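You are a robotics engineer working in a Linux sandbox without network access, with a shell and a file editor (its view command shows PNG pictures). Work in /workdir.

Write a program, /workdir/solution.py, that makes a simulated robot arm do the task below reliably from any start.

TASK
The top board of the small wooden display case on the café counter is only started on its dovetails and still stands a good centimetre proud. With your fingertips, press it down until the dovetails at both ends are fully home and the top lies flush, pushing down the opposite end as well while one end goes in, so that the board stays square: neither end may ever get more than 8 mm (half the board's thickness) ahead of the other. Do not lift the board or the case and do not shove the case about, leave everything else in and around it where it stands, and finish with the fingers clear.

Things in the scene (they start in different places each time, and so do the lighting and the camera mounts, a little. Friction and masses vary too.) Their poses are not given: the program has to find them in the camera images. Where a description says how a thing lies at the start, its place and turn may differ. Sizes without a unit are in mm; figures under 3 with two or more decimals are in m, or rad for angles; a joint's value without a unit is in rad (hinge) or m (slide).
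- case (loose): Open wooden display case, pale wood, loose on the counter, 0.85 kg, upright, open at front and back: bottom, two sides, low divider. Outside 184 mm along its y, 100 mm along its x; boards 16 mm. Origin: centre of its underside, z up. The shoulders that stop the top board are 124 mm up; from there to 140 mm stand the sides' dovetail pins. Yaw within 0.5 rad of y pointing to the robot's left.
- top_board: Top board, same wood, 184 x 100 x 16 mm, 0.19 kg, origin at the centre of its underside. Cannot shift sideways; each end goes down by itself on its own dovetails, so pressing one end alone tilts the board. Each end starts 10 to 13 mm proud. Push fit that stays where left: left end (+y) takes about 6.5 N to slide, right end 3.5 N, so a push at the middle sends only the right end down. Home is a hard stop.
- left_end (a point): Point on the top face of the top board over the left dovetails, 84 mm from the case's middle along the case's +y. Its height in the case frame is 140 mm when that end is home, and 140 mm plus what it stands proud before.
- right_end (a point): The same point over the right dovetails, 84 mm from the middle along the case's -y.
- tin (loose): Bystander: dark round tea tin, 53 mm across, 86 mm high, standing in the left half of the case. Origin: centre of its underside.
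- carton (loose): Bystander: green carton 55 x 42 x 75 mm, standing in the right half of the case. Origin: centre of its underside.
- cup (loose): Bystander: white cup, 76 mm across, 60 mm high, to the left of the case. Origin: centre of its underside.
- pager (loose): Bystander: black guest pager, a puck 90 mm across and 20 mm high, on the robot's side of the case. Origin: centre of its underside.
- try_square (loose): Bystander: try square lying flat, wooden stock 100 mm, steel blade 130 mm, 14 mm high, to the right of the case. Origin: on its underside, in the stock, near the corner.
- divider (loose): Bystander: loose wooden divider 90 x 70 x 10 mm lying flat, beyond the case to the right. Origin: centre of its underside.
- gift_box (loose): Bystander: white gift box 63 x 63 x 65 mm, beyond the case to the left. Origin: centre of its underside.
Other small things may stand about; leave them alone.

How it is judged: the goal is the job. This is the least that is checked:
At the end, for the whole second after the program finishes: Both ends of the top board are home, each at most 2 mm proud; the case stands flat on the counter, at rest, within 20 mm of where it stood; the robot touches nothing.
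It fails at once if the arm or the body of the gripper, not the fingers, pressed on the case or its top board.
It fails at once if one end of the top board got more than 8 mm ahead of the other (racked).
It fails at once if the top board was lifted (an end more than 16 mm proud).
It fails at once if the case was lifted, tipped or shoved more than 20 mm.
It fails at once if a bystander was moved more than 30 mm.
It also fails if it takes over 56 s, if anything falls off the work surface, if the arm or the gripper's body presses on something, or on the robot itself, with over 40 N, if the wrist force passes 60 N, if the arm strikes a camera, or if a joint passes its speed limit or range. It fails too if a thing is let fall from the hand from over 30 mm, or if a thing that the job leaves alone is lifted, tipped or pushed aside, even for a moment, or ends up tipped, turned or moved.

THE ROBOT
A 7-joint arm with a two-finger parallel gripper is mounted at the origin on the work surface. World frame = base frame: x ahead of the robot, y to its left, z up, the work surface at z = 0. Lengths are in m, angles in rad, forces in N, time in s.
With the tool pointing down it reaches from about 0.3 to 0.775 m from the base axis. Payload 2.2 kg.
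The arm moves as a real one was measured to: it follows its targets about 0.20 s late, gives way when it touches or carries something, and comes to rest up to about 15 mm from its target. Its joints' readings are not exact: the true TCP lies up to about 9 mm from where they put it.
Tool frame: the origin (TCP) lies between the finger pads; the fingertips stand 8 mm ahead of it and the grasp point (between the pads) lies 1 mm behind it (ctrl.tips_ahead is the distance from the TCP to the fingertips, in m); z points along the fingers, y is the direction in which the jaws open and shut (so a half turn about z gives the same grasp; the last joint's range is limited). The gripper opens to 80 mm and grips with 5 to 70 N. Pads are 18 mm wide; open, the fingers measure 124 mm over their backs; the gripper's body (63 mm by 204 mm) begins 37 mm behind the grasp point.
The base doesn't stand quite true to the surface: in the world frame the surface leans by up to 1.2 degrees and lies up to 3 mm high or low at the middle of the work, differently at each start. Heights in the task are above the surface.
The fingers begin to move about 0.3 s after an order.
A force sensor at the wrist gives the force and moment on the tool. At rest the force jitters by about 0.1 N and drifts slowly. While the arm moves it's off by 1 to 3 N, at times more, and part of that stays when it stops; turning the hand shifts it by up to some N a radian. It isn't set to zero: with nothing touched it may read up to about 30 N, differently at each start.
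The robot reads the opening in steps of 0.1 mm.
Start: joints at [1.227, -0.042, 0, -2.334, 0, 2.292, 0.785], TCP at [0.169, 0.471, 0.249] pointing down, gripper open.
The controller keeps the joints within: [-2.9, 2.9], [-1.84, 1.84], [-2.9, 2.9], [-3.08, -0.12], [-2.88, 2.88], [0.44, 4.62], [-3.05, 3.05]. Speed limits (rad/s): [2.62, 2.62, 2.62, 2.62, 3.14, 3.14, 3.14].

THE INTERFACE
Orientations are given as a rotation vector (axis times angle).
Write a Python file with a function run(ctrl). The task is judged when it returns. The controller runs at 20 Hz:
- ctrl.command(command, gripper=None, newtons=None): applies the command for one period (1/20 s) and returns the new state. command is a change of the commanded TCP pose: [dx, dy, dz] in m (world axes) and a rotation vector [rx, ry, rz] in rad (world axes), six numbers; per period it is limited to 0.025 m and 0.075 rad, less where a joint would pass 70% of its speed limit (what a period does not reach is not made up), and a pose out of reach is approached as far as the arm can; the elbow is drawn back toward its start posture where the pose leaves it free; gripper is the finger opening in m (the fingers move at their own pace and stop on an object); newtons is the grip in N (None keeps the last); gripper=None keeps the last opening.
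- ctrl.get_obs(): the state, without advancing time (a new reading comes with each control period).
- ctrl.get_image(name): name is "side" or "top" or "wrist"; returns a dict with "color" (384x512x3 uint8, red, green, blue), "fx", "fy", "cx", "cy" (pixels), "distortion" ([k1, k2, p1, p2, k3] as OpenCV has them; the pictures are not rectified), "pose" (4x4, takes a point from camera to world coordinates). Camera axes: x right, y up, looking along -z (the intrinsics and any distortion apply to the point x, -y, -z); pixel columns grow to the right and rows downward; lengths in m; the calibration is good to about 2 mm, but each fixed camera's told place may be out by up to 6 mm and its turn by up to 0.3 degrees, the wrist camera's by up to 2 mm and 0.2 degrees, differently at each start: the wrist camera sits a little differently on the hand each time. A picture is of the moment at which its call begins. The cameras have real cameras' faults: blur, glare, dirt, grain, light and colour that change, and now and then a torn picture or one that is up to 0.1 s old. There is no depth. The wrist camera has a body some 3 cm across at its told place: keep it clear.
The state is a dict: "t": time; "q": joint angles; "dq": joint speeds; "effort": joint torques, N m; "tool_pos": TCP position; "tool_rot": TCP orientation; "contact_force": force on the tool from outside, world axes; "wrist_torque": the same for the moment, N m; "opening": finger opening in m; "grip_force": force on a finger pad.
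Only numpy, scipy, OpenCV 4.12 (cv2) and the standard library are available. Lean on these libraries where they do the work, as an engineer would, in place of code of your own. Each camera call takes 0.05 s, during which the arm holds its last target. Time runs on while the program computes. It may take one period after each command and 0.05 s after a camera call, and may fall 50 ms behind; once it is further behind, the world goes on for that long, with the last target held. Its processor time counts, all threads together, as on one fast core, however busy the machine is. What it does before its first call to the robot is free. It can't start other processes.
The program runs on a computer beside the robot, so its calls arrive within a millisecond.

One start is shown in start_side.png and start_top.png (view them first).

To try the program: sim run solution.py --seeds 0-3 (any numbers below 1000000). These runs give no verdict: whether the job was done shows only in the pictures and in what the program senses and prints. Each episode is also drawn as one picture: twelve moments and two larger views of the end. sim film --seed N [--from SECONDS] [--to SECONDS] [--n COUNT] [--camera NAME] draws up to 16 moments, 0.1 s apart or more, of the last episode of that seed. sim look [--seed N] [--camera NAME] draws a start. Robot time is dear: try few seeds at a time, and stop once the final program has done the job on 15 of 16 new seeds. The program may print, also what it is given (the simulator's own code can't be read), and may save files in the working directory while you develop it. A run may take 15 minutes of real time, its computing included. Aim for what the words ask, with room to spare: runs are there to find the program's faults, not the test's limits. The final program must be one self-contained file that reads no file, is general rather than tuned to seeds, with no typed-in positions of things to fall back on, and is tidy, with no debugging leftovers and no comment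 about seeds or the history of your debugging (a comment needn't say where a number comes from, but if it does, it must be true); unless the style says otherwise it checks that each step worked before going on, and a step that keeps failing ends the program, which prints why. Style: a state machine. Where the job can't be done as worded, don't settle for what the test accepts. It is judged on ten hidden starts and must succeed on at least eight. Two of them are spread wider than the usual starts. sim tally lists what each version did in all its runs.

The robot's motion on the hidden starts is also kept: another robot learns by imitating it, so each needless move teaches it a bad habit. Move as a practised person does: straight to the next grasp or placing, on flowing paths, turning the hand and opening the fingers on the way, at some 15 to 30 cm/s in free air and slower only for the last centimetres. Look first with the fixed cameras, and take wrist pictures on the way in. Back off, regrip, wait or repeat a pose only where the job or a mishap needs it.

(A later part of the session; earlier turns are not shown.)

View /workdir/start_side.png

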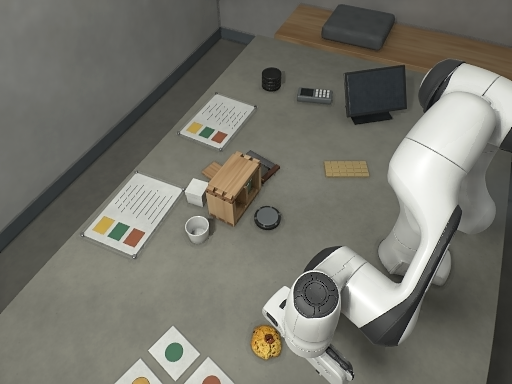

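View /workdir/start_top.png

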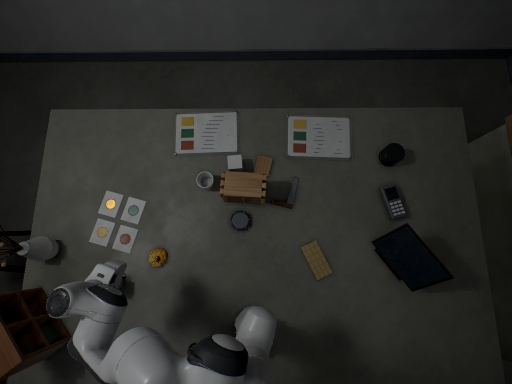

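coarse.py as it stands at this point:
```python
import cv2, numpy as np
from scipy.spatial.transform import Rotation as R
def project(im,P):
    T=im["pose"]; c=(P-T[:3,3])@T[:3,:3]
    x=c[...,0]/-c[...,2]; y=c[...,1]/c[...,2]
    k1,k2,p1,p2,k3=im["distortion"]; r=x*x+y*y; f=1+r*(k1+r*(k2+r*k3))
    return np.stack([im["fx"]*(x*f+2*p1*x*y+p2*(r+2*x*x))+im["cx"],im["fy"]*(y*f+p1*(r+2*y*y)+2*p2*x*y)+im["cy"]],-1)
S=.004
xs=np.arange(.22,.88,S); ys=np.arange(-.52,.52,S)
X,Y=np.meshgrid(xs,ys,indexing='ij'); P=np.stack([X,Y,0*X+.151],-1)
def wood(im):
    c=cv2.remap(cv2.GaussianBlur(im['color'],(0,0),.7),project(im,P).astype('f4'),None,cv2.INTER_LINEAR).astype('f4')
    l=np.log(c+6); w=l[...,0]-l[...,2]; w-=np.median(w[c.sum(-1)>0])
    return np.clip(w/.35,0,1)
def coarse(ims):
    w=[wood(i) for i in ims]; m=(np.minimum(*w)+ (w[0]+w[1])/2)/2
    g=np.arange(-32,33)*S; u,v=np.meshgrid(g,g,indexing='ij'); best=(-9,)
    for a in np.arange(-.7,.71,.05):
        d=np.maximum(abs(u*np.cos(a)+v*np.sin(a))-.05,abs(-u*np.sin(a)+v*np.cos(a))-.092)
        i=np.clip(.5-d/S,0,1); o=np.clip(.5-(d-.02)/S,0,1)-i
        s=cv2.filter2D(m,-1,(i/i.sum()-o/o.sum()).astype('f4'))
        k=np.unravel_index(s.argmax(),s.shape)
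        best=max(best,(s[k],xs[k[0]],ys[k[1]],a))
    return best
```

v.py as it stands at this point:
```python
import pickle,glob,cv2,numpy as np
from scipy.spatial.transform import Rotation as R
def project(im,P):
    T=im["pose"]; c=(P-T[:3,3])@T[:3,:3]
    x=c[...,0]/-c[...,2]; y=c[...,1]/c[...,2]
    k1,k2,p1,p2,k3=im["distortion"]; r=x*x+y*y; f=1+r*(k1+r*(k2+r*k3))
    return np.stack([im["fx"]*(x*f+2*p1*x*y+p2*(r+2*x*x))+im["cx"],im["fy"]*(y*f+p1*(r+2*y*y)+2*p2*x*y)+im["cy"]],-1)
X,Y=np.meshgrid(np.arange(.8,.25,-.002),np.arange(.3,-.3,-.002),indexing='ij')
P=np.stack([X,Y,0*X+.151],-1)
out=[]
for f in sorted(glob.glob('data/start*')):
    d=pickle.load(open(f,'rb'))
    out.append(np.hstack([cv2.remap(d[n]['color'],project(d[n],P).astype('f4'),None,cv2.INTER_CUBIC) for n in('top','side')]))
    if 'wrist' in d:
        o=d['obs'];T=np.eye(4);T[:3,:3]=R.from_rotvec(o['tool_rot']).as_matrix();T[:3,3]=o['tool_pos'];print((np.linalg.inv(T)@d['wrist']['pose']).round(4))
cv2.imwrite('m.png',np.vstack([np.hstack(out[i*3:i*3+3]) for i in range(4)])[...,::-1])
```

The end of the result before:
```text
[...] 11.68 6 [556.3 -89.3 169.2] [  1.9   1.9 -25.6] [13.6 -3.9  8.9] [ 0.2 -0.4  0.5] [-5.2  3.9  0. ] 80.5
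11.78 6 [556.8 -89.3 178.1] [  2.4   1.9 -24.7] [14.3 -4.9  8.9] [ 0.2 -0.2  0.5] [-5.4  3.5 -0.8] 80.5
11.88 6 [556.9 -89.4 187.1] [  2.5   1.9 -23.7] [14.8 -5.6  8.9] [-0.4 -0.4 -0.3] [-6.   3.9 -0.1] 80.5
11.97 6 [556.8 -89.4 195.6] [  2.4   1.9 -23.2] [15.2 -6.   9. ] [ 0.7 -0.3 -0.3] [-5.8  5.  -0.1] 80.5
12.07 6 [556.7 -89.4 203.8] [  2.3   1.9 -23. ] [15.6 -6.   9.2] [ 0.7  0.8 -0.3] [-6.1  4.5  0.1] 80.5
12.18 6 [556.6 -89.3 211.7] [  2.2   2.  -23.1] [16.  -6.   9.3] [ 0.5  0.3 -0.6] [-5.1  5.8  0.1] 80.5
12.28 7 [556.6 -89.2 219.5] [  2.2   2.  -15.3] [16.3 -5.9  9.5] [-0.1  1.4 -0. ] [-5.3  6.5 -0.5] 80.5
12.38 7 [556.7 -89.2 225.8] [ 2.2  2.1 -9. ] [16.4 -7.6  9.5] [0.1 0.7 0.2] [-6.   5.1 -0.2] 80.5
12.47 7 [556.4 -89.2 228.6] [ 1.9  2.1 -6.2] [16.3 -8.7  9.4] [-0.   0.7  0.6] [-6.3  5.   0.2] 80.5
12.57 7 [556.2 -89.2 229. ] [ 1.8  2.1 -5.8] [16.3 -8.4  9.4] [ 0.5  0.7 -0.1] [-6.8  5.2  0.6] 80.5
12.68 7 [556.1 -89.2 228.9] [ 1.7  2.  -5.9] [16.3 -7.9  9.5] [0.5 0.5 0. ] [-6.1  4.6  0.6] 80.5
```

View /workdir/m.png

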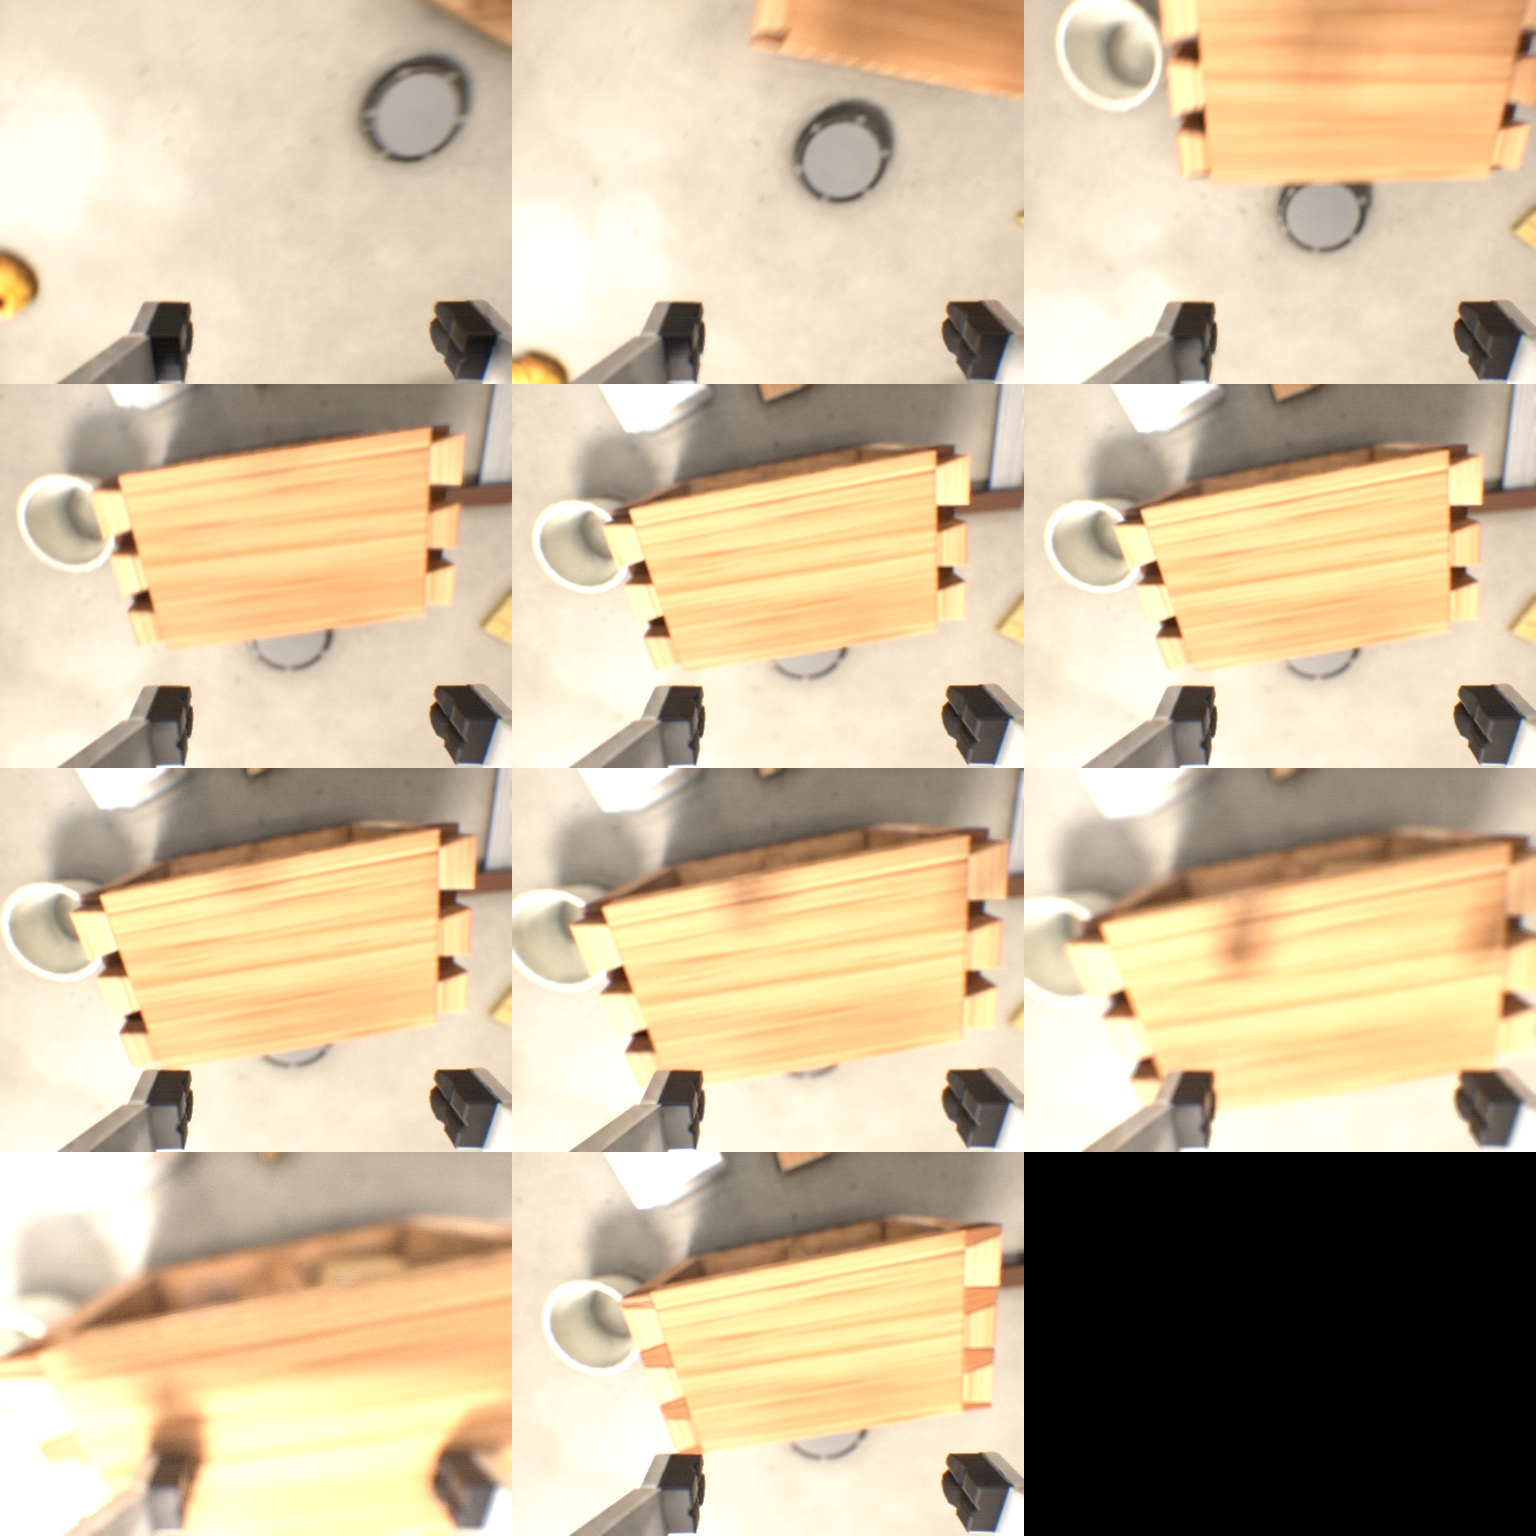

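```bash
cd /workdir; cat > r.py <<'E'
from coarse import *
import pickle,glob
d=pickle.load(open(sorted(glob.glob('data/probe*'))[0],'rb'))
out=[]
for k,z in((4,.158),(10,.1455)):
    im=d['pics'][k];a=-.47
    u,v=np.meshgrid(np.arange(.075,-.075,-.00025),np.arange(.125,-.125,-.00025),indexing='ij')
    P=np.stack([.548+u*np.cos(a)-v*np.sin(a),-.092+u*np.sin(a)+v*np.cos(a),0*u+z],-1)
    c=cv2.remap(im['color'],project(im,P).astype('f4'),None,cv2.INTER_CUBIC)
    c=(255*(c/255.)**2).astype('u1')
    c[::40,::4]=0;c[::4,::40]=0
    out.append(c)
cv2.imwrite('m.png',np.vstack(out)[...,::-1])
E
python3 r.py
```

View /workdir/m.png

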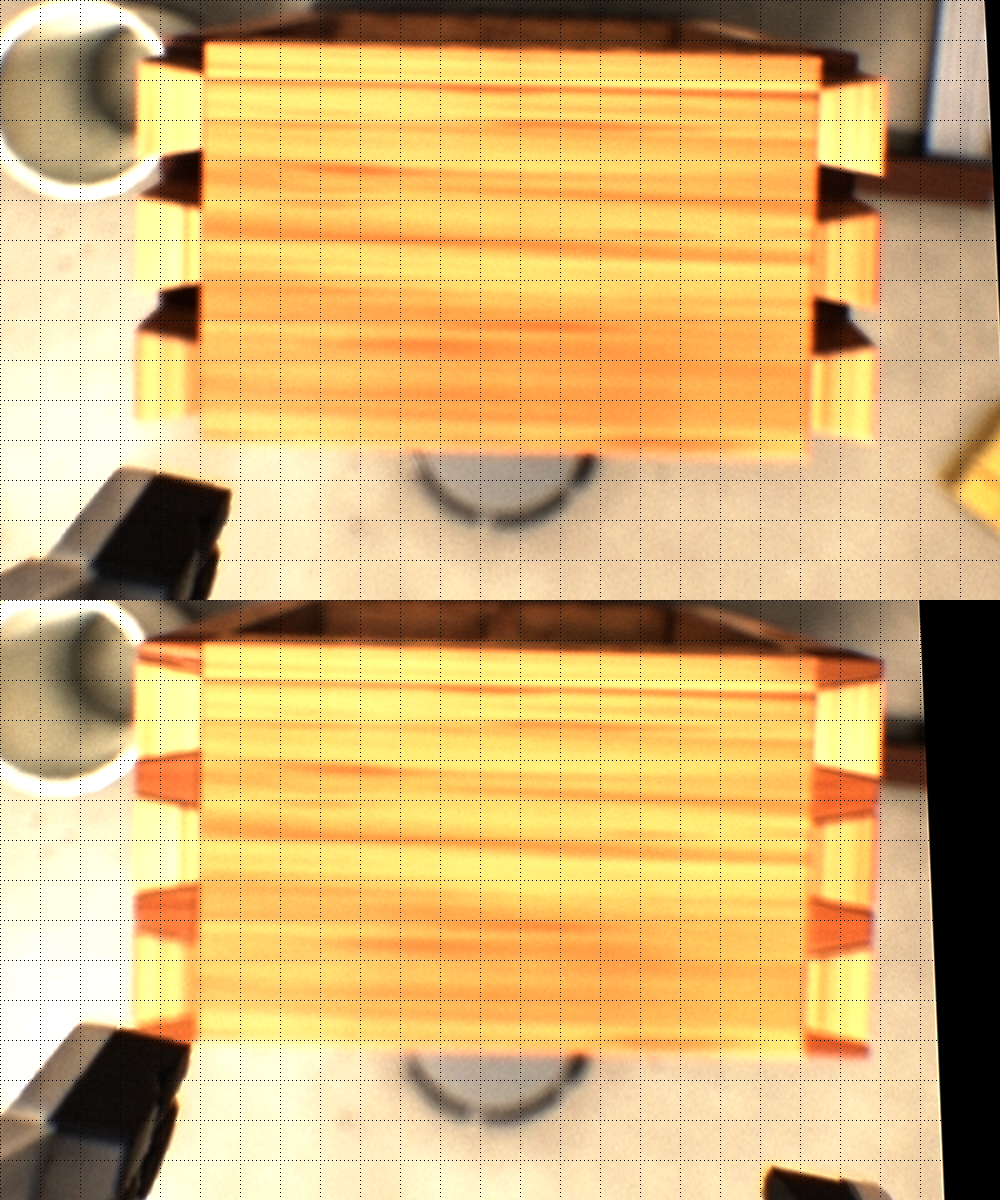

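```bash
cd /workdir; cat > solution.py <<'E'
"""Press the top board of a dovetailed case home, keeping it square.

The open hand comes down with one fingertip on either half of the board and is held
level, so that both ends are driven in together. At the hard stop the load is shared
out between the fingertips, which seats both ends, and the hand is lifted clear.

States: LOCATE -> APPROACH (-> LOOK) -> TOUCH -> PRESS -> SEAT -> RETREAT.
"""
from collections import deque, namedtuple

import cv2
import numpy as np
from scipy.interpolate import BPoly
from scipy.spatial.transform import Rotation

# The top board (m, N).
HALF_WIDTH, HALF_LENGTH, THICKNESS = 0.050, 0.092, 0.016
TAIL_PITCH, TAIL_HALF_WIDTH = 0.0333, 0.011
START_HEIGHT = 0.1515           # of its top face, midway in the range it may stand proud
MIN_TRAVEL, MAX_TRAVEL = 0.008, 0.020
HAND_OFFSET = 0.016             # toward the left end, which is the tighter fit

# The robot (s, m).
PERIOD, LAG = 0.05, 0.20
MAX_STEP, MAX_TURN = 0.024, 0.07
OPENING = 0.080
SENSOR_TO_TIPS = 0.21           # lever from the point the wrist moment refers to
UP = np.array([0.0, 0.0, 1.0])

# Free motion (m, s).
CRUISE_SPEED, ACCELERATION, BRAKING_RATE = 0.30, 0.7, 1.6
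TOUCH_SPEED = 0.028
ARCH_HEIGHT = 0.39              # of the approach curve's control points over the case
STANDOFF, CLEARANCE = 0.014, 0.06
TRIM_RATE = 2.0                 # share of the tracking error removed per second

# Pressing (N, m, s, rad).
TOUCH_FORCE, STOP_FORCE, ABORT_FORCE = 3.0, 16.0, 45.0
SEAT_FORCES = (25.0, 35.0)      # the second only if the board stops short
PRESS_GAIN, SIDE_GAIN, ROLL_GAIN = 0.004, 0.0025, 0.06
MAX_ROLL = 0.06
BALANCED = 0.018                # centre of pressure this near the middle: both tips bear

# Vision.
MIN_FIXED_SCORE, MIN_WRIST_SCORE = 0.30, 0.45
MAX_FIXES = 5

Board = namedtuple("Board", "centre yaw score")    # centre of the top face


class StepFailed(Exception):
    """A step of the job could not be done; the message says why."""


# ----------------------------------------------------------------------------- vision

def project(picture, points):
    """Pixel coordinates of world points (..., 3)."""
    pose = picture["pose"]
    local = (points - pose[:3, 3]) @ pose[:3, :3]
    x, y = -local[..., 0] / local[..., 2], local[..., 1] / local[..., 2]
    k1, k2, p1, p2, k3 = picture["distortion"]
    r2 = x * x + y * y
    radial = 1 + r2 * (k1 + r2 * (k2 + r2 * k3))
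    u = x * radial + 2 * p1 * x * y + p2 * (r2 + 2 * x * x)
    v = y * radial + 2 * p2 * x * y + p1 * (r2 + 2 * y * y)
    return np.stack([picture["fx"] * u + picture["cx"], picture["fy"] * v + picture["cy"]], -1)


def features(picture, blur):
    """Log brightness and warmth (log red over blue): steps in them do not vary with the light."""
    colour = cv2.GaussianBlur(picture["color"].astype(np.float32), (0, 0), blur)
    to_features = np.array([[0.5, 0.5, 0.0], [1.0, 0.0, -1.0]], np.float32)
    return cv2.transform(cv2.log(colour + 6.0), to_features)


def plan_view(picture, layers, centre, half_cells, cell):
    """The layers resampled on a level square about `centre`; rows run along x, columns along y."""
    ticks = np.arange(-half_cells, half_cells + 1) * cell
    x, y = np.meshgrid(ticks, ticks, indexing="ij")
    pixels = project(picture, centre + np.stack([x, y, np.zeros_like(x)], -1))
    return cv2.remap(layers, pixels.astype(np.float32), None, cv2.INTER_LINEAR,
                     borderMode=cv2.BORDER_REPLICATE)


def outline_template(cell):
    """Weights on the board's outline, tails included, one layer per outward normal."""
    rows, columns = (round(half / cell) + 2 for half in (HALF_WIDTH, HALF_LENGTH))
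    fine = 9
    x, y = np.meshgrid(*((np.arange((2 * n + 1) * fine) - (n * fine + fine // 2)) * cell / fine
                         for n in (rows, columns)), indexing="ij")
    on_tail = np.abs(x - np.round(x / TAIL_PITCH) * TAIL_PITCH) < TAIL_HALF_WIDTH
    inside = (np.abs(x) < HALF_WIDTH) & (np.abs(y) < HALF_LENGTH - THICKNESS * ~on_tail)
    mask = cv2.resize(inside.astype(np.float32), (2 * columns + 1, 2 * rows + 1),
                      interpolation=cv2.INTER_AREA)
    along_x, along_y = np.gradient(mask)
    weights = np.maximum(np.stack([along_x, -along_x, along_y, -along_y], -1), 0)
    return weights / weights.sum()


def edge_layers(view):
    """How clearly the view turns brighter or warmer toward +x, -x, +y and -y (0 to 1)."""
    steps = [cv2.Sobel(view, -1, dx, dy, ksize=3, scale=0.25) for dx, dy in ((0, 1), (1, 0))]
    rises = [np.maximum(sign * step[..., 0], sign * step[..., 1])
             for step in steps for sign in (1, -1)]
    return np.tanh(np.maximum(np.stack(rises, -1), 0) / 0.2)


def match_outline(picture, layers, template, cell, centre, reach, yaws):
    """Best fit of the outline at the height of `centre` and within `reach` of it."""
    margin = round(reach / cell)
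    half = round(np.hypot(HALF_WIDTH + reach, HALF_LENGTH + reach) / cell)
    view = plan_view(picture, layers, centre, half, cell)
    size = np.array(template.shape[1::-1]) + 2 * margin
    fits = []
    for yaw in yaws:
        warp = cv2.getRotationMatrix2D((half, half), -np.degrees(yaw), 1.0)
        warp[:, 2] += (size - 1) / 2 - half
        turned = cv2.warpAffine(view, warp, tuple(size), borderMode=cv2.BORDER_REPLICATE)
        scores = cv2.matchTemplate(edge_layers(turned), template, cv2.TM_CCORR)
        _, score, _, (column, row) = cv2.minMaxLoc(scores)
        shift = np.array([row - margin, column - margin, 0]) * cell
        fits.append(Board(centre + Rotation.from_rotvec(yaw * UP).apply(shift), yaw, score))
    return best(fits)


def best(fits):
    return max(fits, key=lambda fit: fit.score)


class BoardFinder:
    """Finds the top board in the fixed cameras and in the wrist camera."""
    COARSE_CELL, FIXED_CELL, WRIST_CELL = 0.008, 0.003, 0.002

    def __init__(self):
        self.fixed_template = outline_template(self.FIXED_CELL)
        self.wrist_template = outline_template(self.WRIST_CELL)

    def wood_patch(self, views):
        """Middle of the largest patch of wood, within the arm's reach, that all views share."""
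        cell, half = self.COARSE_CELL, 106
        base = START_HEIGHT * UP
        ticks = np.arange(-half, half + 1) * cell
        x, y = np.meshgrid(ticks, ticks, indexing="ij")
        radius = np.hypot(x, y)
        workspace = (radius > 0.3) & (radius < 0.8) & (x > 0.5 * radius)
        woods = []
        for picture, layers in views:
            warmth = plan_view(picture, layers, base, half, cell)[..., 1]
            woods.append(np.clip((warmth - np.median(warmth[workspace])) / 0.35, 0, 1))
        wood = np.min(woods, 0) + np.mean(woods, 0)
        wood = cv2.GaussianBlur(wood, (0, 0), HALF_WIDTH * 0.8 / cell) * workspace
        peak = np.unravel_index(wood.argmax(), wood.shape)
        return base + [x[peak], y[peak], 0.0]

    def in_fixed(self, pictures):
        """One fit per picture, each searched for on its own around the patch of wood."""
        views = [(picture, features(picture, 0.6)) for picture in pictures]
        patch = self.wood_patch(views)
        return [match_outline(picture, layers, self.fixed_template, self.FIXED_CELL,
                              patch, 0.06, np.linspace(-0.8, 0.8, 33))
                for picture, layers in views]

    def in_wrist(self, picture, guess):
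        """The fit near `guess`, height included, in the frame the joint readings give."""
        layers = features(picture, 1.5)
        sight = guess.centre - picture["pose"][:3, 3]
        sight /= -sight[2]

        def match(centre, reach, yaws):
            return match_outline(picture, layers, self.wrist_template, self.WRIST_CELL,
                                 centre, reach, yaws)

        fit = best(match(guess.centre + depth * sight, 0.036, [guess.yaw])
                   for depth in np.linspace(-0.018, 0.018, 5))
        fit = match(fit.centre, 0.008, fit.yaw + np.linspace(-0.08, 0.08, 9))
        return best(match(fit.centre + depth * sight, 0.006, [fit.yaw])
                    for depth in np.linspace(-0.006, 0.006, 5))


def agree(one, other, distance):
    return np.linalg.norm(one.centre - other.centre) < distance and abs(one.yaw - other.yaw) < 0.12


def consensus(fits):
    return Board(*(np.median(values, axis=0) for values in zip(*fits)))


# ----------------------------------------------------------------------------- motion

def limited(vector, length):
    return vector * min(1.0, length / max(np.linalg.norm(vector), 1e-12))


def ease(share):
    share = np.clip(share, 0.0, 1.0)
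    return share * share * (3 - 2 * share)


class Arm:
    """Keeps the commanded pose and the latest readings, and trims out tracking errors."""

    def __init__(self, ctrl):
        self.ctrl = ctrl
        self.history = deque(maxlen=8)
        self.wishes = deque(maxlen=12)
        self.read(ctrl.get_obs())
        self.target_pos, self.target_rot = self.pos.copy(), self.rot
        self.trim_pos, self.trim_rot = np.zeros(3), np.zeros(3)
        self.zero = self.raw_wrench

    def read(self, obs):
        self.time = obs["t"]
        self.pos = np.array(obs["tool_pos"])
        self.rot = Rotation.from_rotvec(obs["tool_rot"])
        self.raw_wrench = np.r_[obs["contact_force"], obs["wrist_torque"]]
        self.history.append(np.r_[self.pos[2], self.raw_wrench])

    def step(self, shift, turn):
        """Change the commanded pose for one period."""
        shift, turn = limited(shift, MAX_STEP), limited(turn, MAX_TURN)
        self.target_pos = self.target_pos + shift
        self.target_rot = Rotation.from_rotvec(turn) * self.target_rot
        self.read(self.ctrl.command(np.r_[shift, turn], gripper=OPENING))

    def command(self, pos, rot):
        self.step(pos - self.target_pos, (rot * self.target_rot.inv()).as_rotvec())

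    def follow(self, pos, rot, trim):
        """Head for a pose; with `trim`, also learn how far the arm stays off such poses."""
        self.wishes.append((self.time, pos))
        if trim:
            _, due = min(self.wishes, key=lambda wish: abs(wish[0] - (self.time - LAG)))
            self.trim_pos[:2] += TRIM_RATE * PERIOD * (due - self.pos)[:2]
            self.trim_rot += TRIM_RATE * PERIOD * self.turn_to(rot)
        self.command(pos + self.trim_pos, Rotation.from_rotvec(self.trim_rot) * rot)

    def turn_to(self, rot):
        return (rot * self.rot.inv()).as_rotvec()

    def tare(self):
        self.zero = np.median(self.history, axis=0)[1:]

    @property
    def force(self):
        return (self.raw_wrench - self.zero)[:3]

    @property
    def roll_moment(self):
        """Moment about the level line that passes between the fingertips."""
        lever = self.rot.apply(SENSOR_TO_TIPS * UP)
        moment = (self.raw_wrench - self.zero)[3:] - np.cross(lever, self.force)
        return moment @ self.roll_axis

    @property
    def roll_axis(self):
        return self.rot.apply([1.0, 0.0, 0.0])

    def stopped(self, periods):
        """Whether the hand has all but ceased to move up or down."""
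        return abs(self.history[-1 - periods][0] - self.pos[2]) < 0.001 * periods * PERIOD + 1e-4


# ----------------------------------------------------------------------------- the job

class Job:
    """The state machine: each state is a method that returns the next one, or None."""

    def __init__(self, ctrl):
        self.finder = BoardFinder()
        self.ctrl = ctrl
        self.arm = Arm(ctrl)
        self.board = None           # best estimate so far
        self.fixes = []             # sightings by the wrist camera
        self.wish = None            # where the TCP is wanted, before trimming
        self.touch_height = None    # of the TCP at first contact
        self.free_target = None     # commanded pose at first contact
        self.seat_forces = list(SEAT_FORCES)
        self.failure = None

    def run(self):
        state = self.locate
        while state:
            try:
                state = state()
            except StepFailed as failure:
                self.failure = f"{state.__name__}: {failure}"
                state = self.retreat if self.free_target and state != self.retreat else None
        print(f"Stopped in {self.failure}" if self.failure else "Both ends are home.")

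    # States

    def locate(self):
        """Find the board with the fixed cameras."""
        for attempt in range(4):
            fits = self.finder.in_fixed([self.ctrl.get_image(name) for name in ("top", "side")])
            if agree(*fits, 0.03) and min(fit.score for fit in fits) > MIN_FIXED_SCORE / 2:
                found = consensus(fits)
            elif attempt > 0:
                found = best(fits)
            else:
                continue
            if found.score > MIN_FIXED_SCORE:
                self.board = found
                return self.approach
        raise StepFailed("the fixed cameras do not show the case")

    def approach(self):
        """Swing over the case in one arch, turning the hand and sighting the board on the way."""
        arm = self.arm
        start, start_rot, end = arm.target_pos, arm.target_rot, self.standoff()
        above = np.r_[end[:2], ARCH_HEIGHT]
        points = np.array([start, (start + above) / 2, above, above - 0.08 * UP, end])
        path = BPoly(points[:, None], [0, 1])(np.linspace(0, 1, 200))
        lengths = np.r_[0, np.cumsum(np.linalg.norm(np.diff(path, axis=0), axis=1))]
        done, speed, elapsed = 0.0, 0.0, PERIOD
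        correction, rot = np.zeros(3), self.hand_rot()
        while done < lengths[-1]:
            left = lengths[-1] - done
            speed = min(speed + ACCELERATION * elapsed, CRUISE_SPEED,
                        TOUCH_SPEED + BRAKING_RATE * left)
            done += speed * elapsed
            correction += limited(0.25 * (self.standoff() - end - correction), 0.004)
            self.wish = correction + [np.interp(done, lengths, axis) for axis in path.T]
            rot = Rotation.from_rotvec(0.3 * (self.hand_rot() * rot.inv()).as_rotvec()) * rot
            turn = (rot * start_rot.inv()).as_rotvec() * ease(done / (lengths[-1] - 0.12))
            before = arm.time
            if len(self.fixes) < MAX_FIXES and left < 0.12 and self.board_in_view():
                self.sight_board()
            arm.follow(self.wish, Rotation.from_rotvec(turn) * start_rot, trim=left < 0.06)
            elapsed = min(arm.time - before, 2 * PERIOD)
            if left < 0.04 and not self.sighted():
                return self.look
        return self.touch

    def look(self):
        """The pictures on the way in were no good: look again from a standstill."""
        arm = self.arm
        self.fixes.clear()
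        self.glide(self.standoff() + 0.10 * UP)
        for _ in range(12):
            arm.follow(self.wish, self.hand_rot(), trim=True)
            self.sight_board()
            if self.sighted():
                self.glide(self.standoff())
                return self.touch
        raise StepFailed("the wrist camera does not confirm the board")

    def touch(self):
        """Come down the last centimetres until a fingertip meets the board."""
        arm = self.arm
        arm.tare()
        goal, bearing = self.standoff(), 0
        while bearing < 2:
            if self.wish[2] < goal[2] - STANDOFF - 0.03:
                self.free_target = (arm.target_pos, arm.target_rot)
                raise StepFailed("the fingertips did not meet the board")
            self.wish[:2] += 0.25 * (goal - self.wish)[:2]
            self.wish = self.wish - TOUCH_SPEED * PERIOD * UP
            arm.follow(self.wish, self.hand_rot(), trim=True)
            bearing = bearing + 1 if arm.force[2] > TOUCH_FORCE else 0
        self.touch_height = arm.history[-2][0]
        self.free_target = (arm.target_pos, arm.target_rot)
        return self.press

    def press(self):
        """Drive both ends down together, the hand held level, until the board stops."""
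        arm = self.arm
        deadline = arm.time + 6.0
        while not (arm.force[2] > STOP_FORCE and arm.stopped(3)):
            if arm.time > deadline:
                raise StepFailed("the board did not reach a stop")
            if arm.force[2] < TOUCH_FORCE / 2 and arm.history[-2][3] - arm.zero[2] < TOUCH_FORCE / 2:
                self.touch_height = arm.pos[2]
            self.push(0.5 * TRIM_RATE * arm.turn_to(self.hand_rot()))
        return self.seat

    def seat(self):
        """Roll the hand until both fingertips bear, so that each end is pushed onto its stop."""
        arm = self.arm
        deadline, rolled, steady = arm.time + 4.0, 0.0, 0
        while steady < 4:
            if arm.time > deadline:
                raise StepFailed("the two fingertips would not bear evenly")
            rate = ROLL_GAIN * arm.roll_moment
            if abs(rolled + rate * PERIOD) > MAX_ROLL:
                rate = 0.0
            rolled += rate * PERIOD
            self.push(rate * arm.roll_axis)
            load = arm.force[2]
            seated = load > 0.88 * self.seat_forces[0] and abs(arm.roll_moment) < BALANCED * load
            steady = steady + 1 if seated and arm.stopped(4) else 0
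        travel = self.touch_height - arm.pos[2]
        if travel >= MIN_TRAVEL:
            return self.retreat
        self.seat_forces.pop(0)
        if not self.seat_forces:
            raise StepFailed(f"the board sticks after {travel * 1000:.1f} mm")
        return self.seat

    def retreat(self):
        """Take the load off, and the sideways set with it, and lift the fingers clear."""
        arm = self.arm
        start, start_rot, board_height = arm.target_pos, arm.target_rot, arm.pos[2]
        free_pos, free_rot = self.free_target
        unloading = max(board_height - start[2], 0.005)
        rise = unloading + CLEARANCE
        unroll = (free_rot * start_rot.inv()).as_rotvec()
        for share in np.linspace(0, 1, 17)[1:]:
            risen = rise * ease(share)
            released = min(risen / unloading, 1.0)
            arm.command(start + np.r_[released * (free_pos - start)[:2], risen],
                        Rotation.from_rotvec(released * unroll) * start_rot)
        for _ in range(20):
            if arm.pos[2] > board_height + 0.75 * CLEARANCE:
                return None
            arm.step(np.zeros(3), np.zeros(3))
        raise StepFailed("the fingers did not come clear")

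    # Helpers

    def hand_rot(self):
        """Pointing down, the fingers apart along the board."""
        return Rotation.from_euler("xz", [np.pi, self.board.yaw])

    def standoff(self):
        """The TCP position just above the place to press."""
        offset = [0.0, HAND_OFFSET, self.ctrl.tips_ahead + STANDOFF]
        return self.board.centre + Rotation.from_rotvec(self.board.yaw * UP).apply(offset)

    def board_in_view(self):
        """Whether the hand is over the board and high enough for the wrist camera to take it in."""
        offset = self.arm.pos - self.standoff()
        return np.linalg.norm(offset[:2]) < 0.03 and offset[2] > 0.05

    def sight_board(self):
        fit = self.finder.in_wrist(self.ctrl.get_image("wrist"), self.board)
        if fit.score > MIN_WRIST_SCORE:
            self.fixes.append(fit)
            if self.sighted():
                self.board = consensus(self.fixes)

    def sighted(self):
        """Whether at least two wrist pictures tell the same story."""
        if not self.fixes:
            return False
        middle = consensus(self.fixes)
        return sum(agree(fit, middle, 0.006) for fit in self.fixes) >= 2

    def glide(self, goal):
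        start = self.wish
        periods = 8 + round(np.linalg.norm(goal - start) / 0.15 / PERIOD)
        for share in np.linspace(0, 1, periods + 1)[1:]:
            self.wish = start + ease(share) * (goal - start)
            self.arm.follow(self.wish, self.hand_rot(), trim=False)

    def push(self, turn_rate):
        """One period of pushing toward the seating force, yielding to sideways force."""
        arm = self.arm
        force = arm.force
        if np.linalg.norm(force) > ABORT_FORCE:
            raise StepFailed("the force grew too large")
        if self.touch_height - arm.pos[2] > MAX_TRAVEL:
            raise StepFailed("the hand went down further than the board can")
        down = np.clip(PRESS_GAIN * (self.seat_forces[0] - force[2]), -TOUCH_SPEED, TOUCH_SPEED)
        velocity = np.r_[limited(SIDE_GAIN * force[:2], TOUCH_SPEED), -down]
        arm.step(velocity * PERIOD, turn_rate * PERIOD)


def run(ctrl):
    cv2.setNumThreads(1)
    Job(ctrl).run()
E
cat > t1.py <<'E'
from solution import *
import pickle,glob,time
cv2.setNumThreads(1)
np.set_printoptions(precision=1,suppress=True)
F=BoardFinder(); out=[]
def draw(im,b):
    c=im['color'].copy()
    P=b.centre+Rotation.from_rotvec(b.yaw*UP).apply([[.05,.092,0],[.05,-.092,0],[-.05,-.092,0],[-.05,.092,0]])
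    px=project(im,P); m=px.mean(0).astype(int)
    c=cv2.resize(c[m[1]-45:m[1]+45,m[0]-45:m[0]+45],None,fx=3,fy=3,interpolation=cv2.INTER_CUBIC)
    cv2.polylines(c,[((px-m+45.5)*3-.5).round().astype('i4')],True,(0,0,255)); return c
for f in sorted(glob.glob('data/start*')):
    d=pickle.load(open(f,'rb'));t=time.process_time();ims=[d['top'],d['side']];r=F.in_fixed(ims);t=time.process_time()-t
    p=F.wood_patch([(i,features(i,.6)) for i in ims])
    print([(b.centre*1e3,round(float(b.yaw),2),round(b.score,2)) for b in r],(p-r[0].centre)*1e3,round(t,3))
    out.append(np.hstack([draw(i,b) for i,b in zip(ims,r)]))
cv2.imwrite('m.png',np.vstack([np.hstack(out[i*3:i*3+3]) for i in range(4)])[...,::-1])
d=pickle.load(open(sorted(glob.glob('data/probe*'))[0],'rb'))
g=consensus(F.in_fixed(d['ims']));print(g)
for p in d['pics']:
    t=time.process_time();b=F.in_wrist(p,g);print(b.centre*1e3,round(b.yaw,3),round(b.score,2),time.process_time()-t)
E
OPENBLAS_NUM_THREADS=1 python3 t1.py
```

View /workdir/m.png

```text
[(array([470.8,  85.2, 151.5]), -0.4, 0.86), (array([474. ,  77.4, 151.5]), -0.4, 0.86)] [1.2 2.8 0. ] 0.975
[(array([558.6, -92.6, 151.5]), -0.5, 0.75), (array([546.6, -89.4, 151.5]), -0.5, 0.59)] [-14.6   4.6   0. ] 0.951
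[(array([ 489.8, -155.1,  151.5]), -0.8, 0.85), (array([ 492.1, -144.5,  151.5]), -0.8, 0.64)] [-1.8 19.1  0. ] 0.982
[(array([509.4, 107.7, 151.5]), -0.05, 0.87), (array([503.3, 105. , 151.5]), -0.05, 0.77)] [-5.4 12.3  0. ] 0.905
[(array([487.9, -76.4, 151.5]), -0.25, 0.83), (array([490.8, -77.1, 151.5]), -0.25, 0.74)] [ 0.1 12.4  0. ] 0.87
[(array([511.9, 182.7, 151.5]), -0.45, 0.79), (array([511.9, 182.7, 151.5]), -0.45, 0.65)] [ 0.1 -6.7  0. ] 0.9
[(array([460. , 253. , 151.5]), 0.0, 0.87), (array([463. , 253. , 151.5]), 0.0, 0.7)] [-12.   3.   0.] 0.91
[(array([523. ,   5.8, 151.5]), -0.1, 0.8), (array([512.3,  19. , 151.5]), -0.1, 0.75)] [-11.   10.2   0. ] 0.892
[(array([501.8, 167.5, 151.5]), -0.2, 0.8), (array([500.1, 174. , 151.5]), -0.2, 0.73)] [-5.8 16.5  0. ] 0.93
[(array([460.1, 100.7, 151.5]), 0.35, 0.85), (array([457. , 109.2, 151.5]), 0.35, 0.89)] [-4.1 11.3  0. ] 0.907
[(array([470.2, -89.8, 151.5]), -0.45, 0.65), (array([476.5, -84.6, 151.5]), -0.5, 0.4)] [ 1.8 65.8  0. ] 0.824
[(array([513. , 230. , 151.5]), -0.4, 0.81), (array([505. , 226.8, 151.5]), -0.35, 0.79)] [-9. -6.  0.] 0.801
Board(centre=array([ 0.6, -0.1,  0.2]), yaw=np.float64(-0.5), score=np.float64(0.6693782210350037))
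[567.2 -60.5 148.5] -0.52 0.3 0.2632925559999997
[559.4 -96.4 157.5] -0.48 0.27 0.2310754070000005
[558.3 -99.2 160.5] -0.5 0.51 0.2689197330000006
[558.6 -98.7 160.5] -0.5 0.76 0.17689398999999995
[559.2 -99.2 160.5] -0.5 0.76 0.1804167930000009
[559.2 -99.2 160.5] -0.5 0.76 0.23711678399999947
[559.5 -99.3 160.5] -0.5 0.77 0.17892694899999917
[560.  -99.5 160.5] -0.5 0.72 0.1763489380000003
[559.  -98.8 160.5] -0.5 0.65 0.17766625800000035
[ 553.9 -135.5  139.5] -0.5 0.35 0.17803394599999933
[559.8 -99.6 148.5] -0.5 0.63 0.17643911599999917
```

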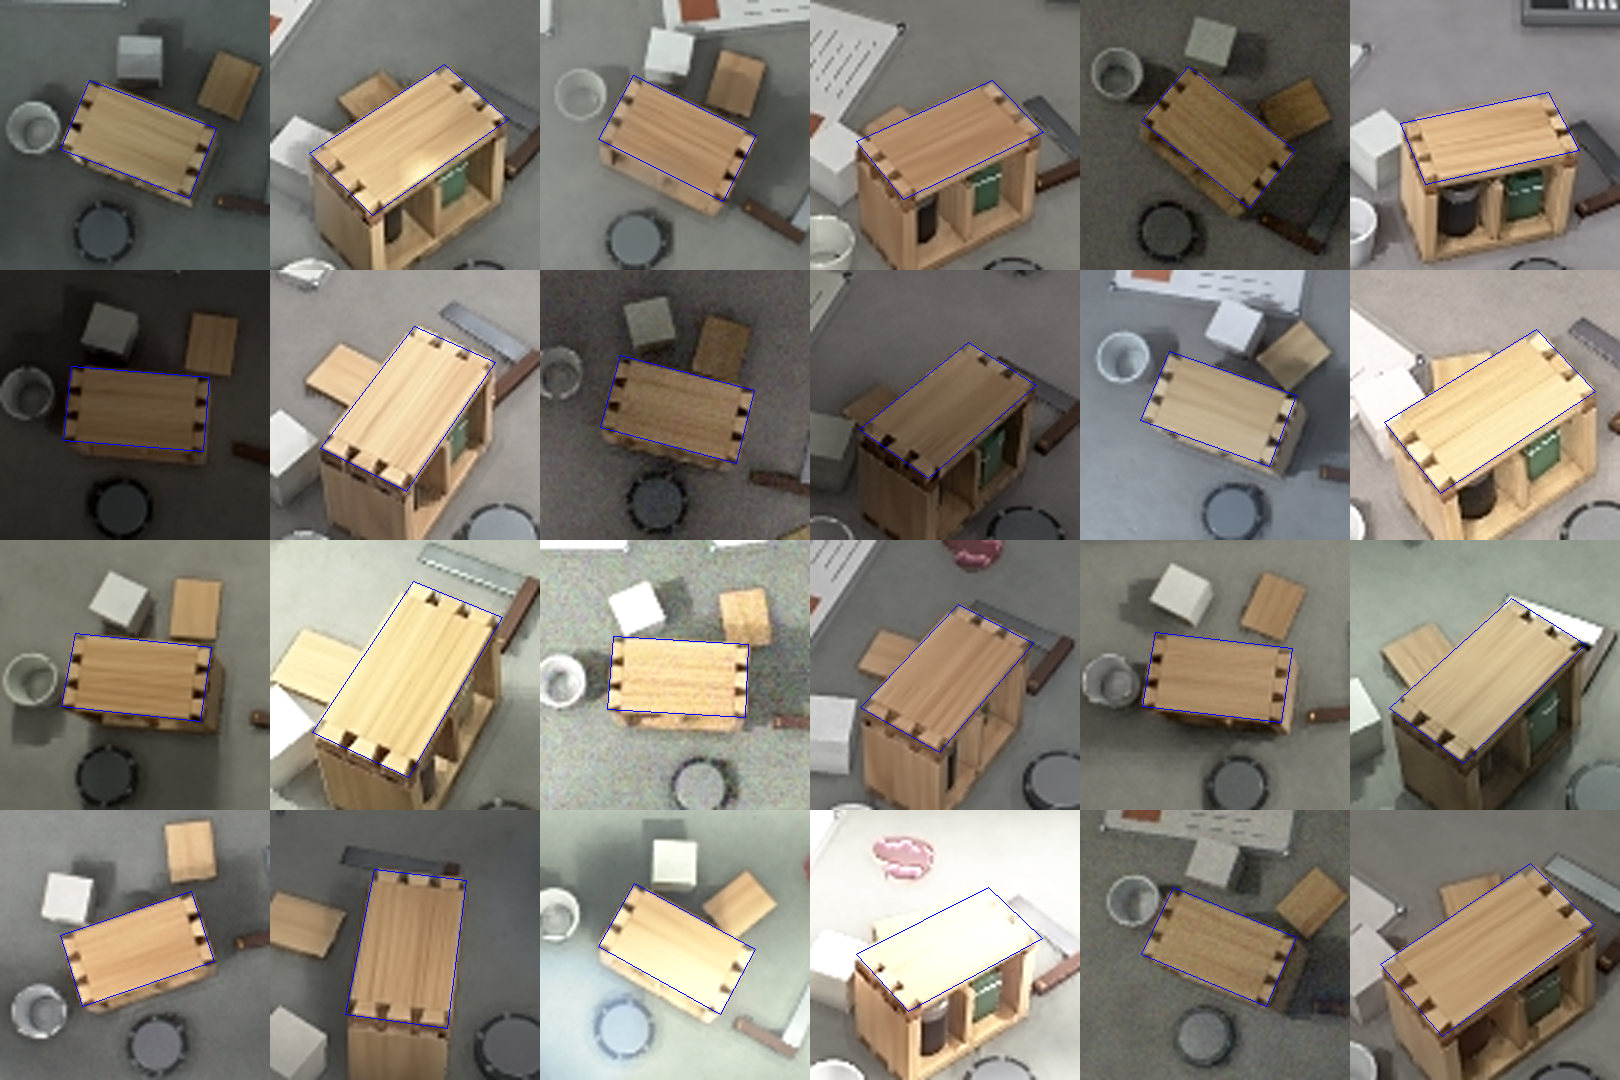

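```bash
cd /workdir; python3 - <<'E'
s=open('solution.py').read()
a=s.index('def outline_template'); b=s.index('def best(')
s=s[:a]+'''def outline_template(cell):
    """Cells on the board's outline, tails included, as indices into the edge layers.

    Rows and columns count from the board's middle; the layer is the direction into the board.
    """
    shoulder = HALF_LENGTH - THICKNESS
    points = []
    for side in (0, 1):
        out = 2 * side - 1
        points += [(side, out * HALF_WIDTH, y) for y in np.linspace(-0.072, 0.072, 19)]
        for x in np.linspace(-0.048, 0.048, 25):
            on_tail = abs(x - round(x / TAIL_PITCH) * TAIL_PITCH) < TAIL_HALF_WIDTH
            points.append((2 + side, x, out * (HALF_LENGTH if on_tail else shoulder)))
        points += [(side, tail * TAIL_PITCH + out * TAIL_HALF_WIDTH, end * (shoulder + along))
                   for tail in (-1, 0, 1) for end in (-1, 1) for along in (0.004, 0.010)]
    return np.round(np.array(points) / [1, cell, cell]).astype(int).T


def edge_layers(view):
    """How clearly the view turns brighter or warmer toward +x, -x, +y and -y (0 to 1)."""
    layers = []
    for dx, dy in ((0, 1), (1, 0)):
        brighter, warmer = cv2.split(cv2.Sobel(view, -1, dx, dy, ksize=3, scale=0.25 / CLEAR_EDGE))
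        layers += [np.maximum(brighter, warmer), -np.minimum(brighter, warmer)]
    return np.tanh(np.maximum(layers, 0))


def match_outline(picture, layers, cell, centre, reach, yaws):
    """Best fit of the outline at the height of `centre` and within `reach` of it."""
    layer, rows, columns = outline_template(cell)
    rows, columns = rows - rows.min() + 1, columns - columns.min() + 1
    margin = round(reach / cell)
    size = np.array([columns.max(), rows.max()]) + 2 + 2 * margin
    half = round(np.hypot(*size) / 2)
    view = plan_view(picture, layers, centre, half, cell)
    fits = []
    for yaw in yaws:
        warp = cv2.getRotationMatrix2D((half, half), -np.degrees(yaw), 1.0)
        warp[:, 2] += (size - 1) / 2 - half
        edges = edge_layers(cv2.warpAffine(view, warp, tuple(size)))
        windows = sliding_window_view(edges, (2 * margin + 1,) * 2, axis=(1, 2))
        _, score, _, (column, row) = cv2.minMaxLoc(windows[layer, rows, columns].mean(0))
        shift = np.array([row - margin, column - margin, 0]) * cell
        fits.append(Board(centre + Rotation.from_rotvec(yaw * UP).apply(shift), yaw, score))
    return best(fits)


'''+s[b:]
s=s.replace('def outline_template','@cache\ndef outline_template').replace('namedtuple\n\nimport cv2\nimport numpy as np\n','namedtuple\nfrom functools import cache\n\nimport cv2\nimport numpy as np\nfrom numpy.lib.stride_tricks import sliding_window_view\n')
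a=s.index('class BoardFinder'); b=s.index('def agree')
s=s[:a]+'''def wood_patch(views):
    """Middle of the largest patch of wood within the arm's reach, at the board's height."""
    cell, half = 0.010, 85
    base = START_HEIGHT * UP
    ticks = np.arange(-half, half + 1) * cell
    x, y = np.meshgrid(ticks, ticks, indexing="ij")
    radius = np.hypot(x, y)
    workspace = (radius > 0.3) & (radius < 0.8) & (x > 0.5 * radius)
    woods = []
    for picture, layers in views:
        warmth = plan_view(picture, layers, base, half, cell)[..., 1]
        woods.append(np.clip((warmth - np.median(warmth[workspace])) / 0.3, 0, 1))
    wood = np.min(woods, 0) + np.mean(woods, 0)
    wood = cv2.GaussianBlur(wood, (0, 0), HALF_WIDTH / cell) * workspace
    peak = np.unravel_index(wood.argmax(), wood.shape)
    return base + [x[peak], y[peak], 0.0]


def find_in_fixed(pictures):
    """One fit per fixed camera, each searched for on its own around the patch of wood."""
    views = [(picture, features(picture, 0.6)) for picture in pictures]
    patch = wood_patch(views)
    fits = []
    for view in views:
        fit = match_outline(*view, 0.004, patch, 0.10, np.linspace(-1.2, 1.2, 37))
        fits.append(match_outline(*view, 0.003, fit.centre, 0.012,
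                                  fit.yaw + np.linspace(-0.06, 0.06, 7)))
    return fits


def find_in_wrist(picture, guess):
    """The fit near `guess`, height included, in the frame that the joint readings give."""
    view = picture, features(picture, 1.5)
    sight = guess.centre - picture["pose"][:3, 3]
    sight /= -sight[2]
    fit = best(match_outline(*view, 0.003, guess.centre + depth * sight, 0.036, [guess.yaw])
               for depth in np.linspace(-0.018, 0.018, 5))
    fit = match_outline(*view, 0.002, fit.centre, 0.008, fit.yaw + np.linspace(-0.06, 0.06, 7))
    return best(match_outline(*view, 0.002, fit.centre + depth * sight, 0.004, [fit.yaw])
                for depth in np.linspace(-0.006, 0.006, 5))


'''+s[b:]
s=s.replace('        self.finder = BoardFinder()\n','').replace('self.finder.in_','find_in_')
s=s.replace('# Vision.\n','# Vision.\nCLEAR_EDGE = 0.2                # step in log brightness or warmth across two cells\n')
open('solution.py','w').write(s)
t=open('t1.py').read().replace('F=BoardFinder(); ','').replace('F.in_','find_in_').replace('F.wood','wood')
open('t1.py','w').write(t)
E
OPENBLAS_NUM_THREADS=1 python3 t1.py
cat > t2.py <<'E'
from solution import *
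import pickle,glob
cv2.setNumThreads(1);np.set_printoptions(precision=1,suppress=True);rng=np.random.default_rng(0)
def deg(im,k):
    c=im['color'].astype('f4'); m=np.median(c)
    if k=='bright': c=c*max(1,200/m)
    if k=='dark': c=c*22/m+rng.normal(0,4,c.shape)
    if k=='blur': c=cv2.GaussianBlur(c,(0,0),1.8)
    if k=='warm': c=c*[1.25,1,.7]+rng.normal(0,12,c.shape)
    if k=='haze': c=c*.45+130
    if k=='none': c=c[::-1,::-1]
    return dict(im,color=c.clip(0,255).astype('u1'))
for f in sorted(glob.glob('data/start*')):
    d=pickle.load(open(f,'rb'));ims=[d['top'],d['side']];r0=find_in_fixed(ims)
    print(' | '.join(k+' '+' '.join('%3d/%.2f'%(1e3*np.linalg.norm(a.centre-b.centre),a.score) for a,b in zip(find_in_fixed([deg(i,k) for i in ims]),r0)) for k in('bright','dark','blur','warm','haze','none')))
E
OPENBLAS_NUM_THREADS=1 python3 t2.py
```

```text
[(array([472.1,  84.8, 151.5]), -0.4, 0.91), (array([473.1,  76.8, 151.5]), -0.4, 0.91)] [-2.1  5.2  0. ] 0.185
[(array([557.1, -92.5, 151.5]), -0.49, 0.82), (array([546.9, -88.5, 151.5]), -0.49, 0.69)] [-7.1 12.5  0. ] 0.074
[(array([ 491.1, -157.1,  151.5]), -0.82, 0.92), (array([ 490.8, -146.6,  151.5]), -0.83, 0.74)] [-11.1  17.1   0. ] 0.072
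[(array([510.2, 107.3, 151.5]), -0.07, 0.92), (array([502.9, 103.8, 151.5]), -0.07, 0.86)] [-10.2  12.7   0. ] 0.073
[(array([487.4, -77.8, 151.5]), -0.24, 0.88), (array([489.5, -75.2, 151.5]), -0.23, 0.83)] [2.6 7.8 0. ] 0.086
[(array([510.4, 180.9, 151.5]), -0.47, 0.86), (array([511.3, 182.7, 151.5]), -0.47, 0.73)] [-0.4 -0.9  0. ] 0.077
[(array([462. , 254. , 151.5]), 0.02, 0.91), (array([466. , 254. , 151.5]), 0.02, 0.78)] [-12.  -4.   0.] 0.081
[(array([524.2,   7. , 151.5]), -0.09, 0.83), (array([513.7,  16.7, 151.5]), -0.09, 0.81)] [-14.2  13.    0. ] 0.085
[(array([498.6, 168. , 151.5]), -0.2, 0.82), (array([502.9, 174.3, 151.5]), -0.18, 0.78)] [ 1.4 12.   0. ] 0.084
[(array([458.8, 101.1, 151.5]), 0.35, 0.9), (array([457.3, 105.9, 151.5]), 0.35, 0.93)] [1.2 8.9 0. ] 0.089
[(array([471.6, -89. , 151.5]), -0.47, 0.7), (array([477. , -85. , 151.5]), -0.49, 0.46)] [-1.6 59.   0. ] 0.086
[(array([513.2, 229.8, 151.5]), -0.38, 0.87), (array([504.8, 227.9, 151.5]), -0.38, 0.86)] [-3.2  0.2  0. ] 0.078
Board(centre=array([ 0.6, -0.1,  0.2]), yaw=np.float64(-0.4866666666666667), score=np.float64(0.752932220697403))
[556.4 -55.7 160.5] -0.487 0.29 0.022849012000000002
[559.1 -95.1 169.5] -0.447 0.27 0.019500764000000004
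[558.7 -99.1 160.5] -0.487 0.56 0.019526131999999752
[ 558.1 -100.4  160.5] -0.507 0.83 0.018699787999999717
[559.6 -99.1 160.5] -0.487 0.81 0.02118761700000027
[559.6 -99.1 160.5] -0.487 0.81 0.019347424000000224
[559.1 -98.8 160.5] -0.487 0.82 0.026736526000000094
[559.5 -99.  160.5] -0.487 0.79 0.022774021000000033
[560.2 -99.3 160.5] -0.487 0.64 0.020182091999999763
[ 554.6 -137.5  139.5] -0.507 0.35 0.018739806000000137
[559.8 -98.1 148.5] -0.507 0.63 0.021890194999999668
bright   1/0.74   3/0.78 | dark   1/0.87   1/0.87 | blur   0/0.61   2/0.60 | warm   1/0.91   1/0.89 | haze   0/0.45   0/0.53 | none 165/0.37  42/0.82
bright   1/0.63   0/0.58 | dark   1/0.79   0/0.65 | blur   0/0.47   3/0.38 | warm   0/0.84   1/0.68 | haze   1/0.44   0/0.30 | none 116/0.45 320/0.42
bright   2/0.69   8/0.57 | dark   1/0.90   1/0.68 | blur   0/0.58   5/0.44 | warm   0/0.92   0/0.71 | haze   1/0.39   1/0.36 | none 273/0.79 374/0.47
bright   1/0.68   1/0.75 | dark   0/0.90   0/0.82 | blur   3/0.62   0/0.58 | warm   1/0.91   1/0.82 | haze   2/0.34   1/0.55 | none 306/0.86 127/0.65
bright   0/0.79   3/0.76 | dark   0/0.82   0/0.78 | blur   0/0.52   1/0.55 | warm   0/0.87   0/0.84 | haze   1/0.37   1/0.32 | none  82/0.39 250/0.47
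bright   1/0.56   3/0.63 | dark   0/0.84   1/0.70 | blur   0/0.51   0/0.43 | warm   2/0.86   2/0.65 | haze   1/0.46   1/0.40 | none 426/0.53 260/0.36
bright   0/0.72   1/0.65 | dark   0/0.89   1/0.78 | blur   2/0.55   1/0.60 | warm   2/0.92   2/0.70 | haze   2/0.49   2/0.54 | none 550/0.55 406/0.43
bright   3/0.65   1/0.69 | dark   3/0.80   0/0.77 | blur   0/0.47   2/0.45 | warm   1/0.80   2/0.81 | haze   3/0.50   0/0.37 | none  95/0.80 152/0.46
bright   2/0.76   2/0.66 | dark   0/0.81   0/0.75 | blur   0/0.53   1/0.57 | warm   2/0.81   0/0.81 | haze   2/0.41   2/0.46 | none 411/0.75 314/0.36
bright   0/0.65   2/0.80 | dark   0/0.87   0/0.89 | blur   0/0.59   2/0.64 | warm   0/0.89   0/0.93 | haze   0/0.55   0/0.50 | none 315/0.85 218/0.38
bright   3/0.60   2/0.46 | dark   3/0.66   2/0.48 | blur   2/0.37 107/0.27 | warm   2/0.63 112/0.41 | haze   2/0.40   2/0.28 | none 199/0.36 273/0.37
bright 523/0.19 470/0.21 | dark   2/0.84   0/0.83 | blur   2/0.50   0/0.58 | warm   2/0.88   0/0.87 | haze   2/0.38   0/0.47 | none 495/0.49 439/0.44
```

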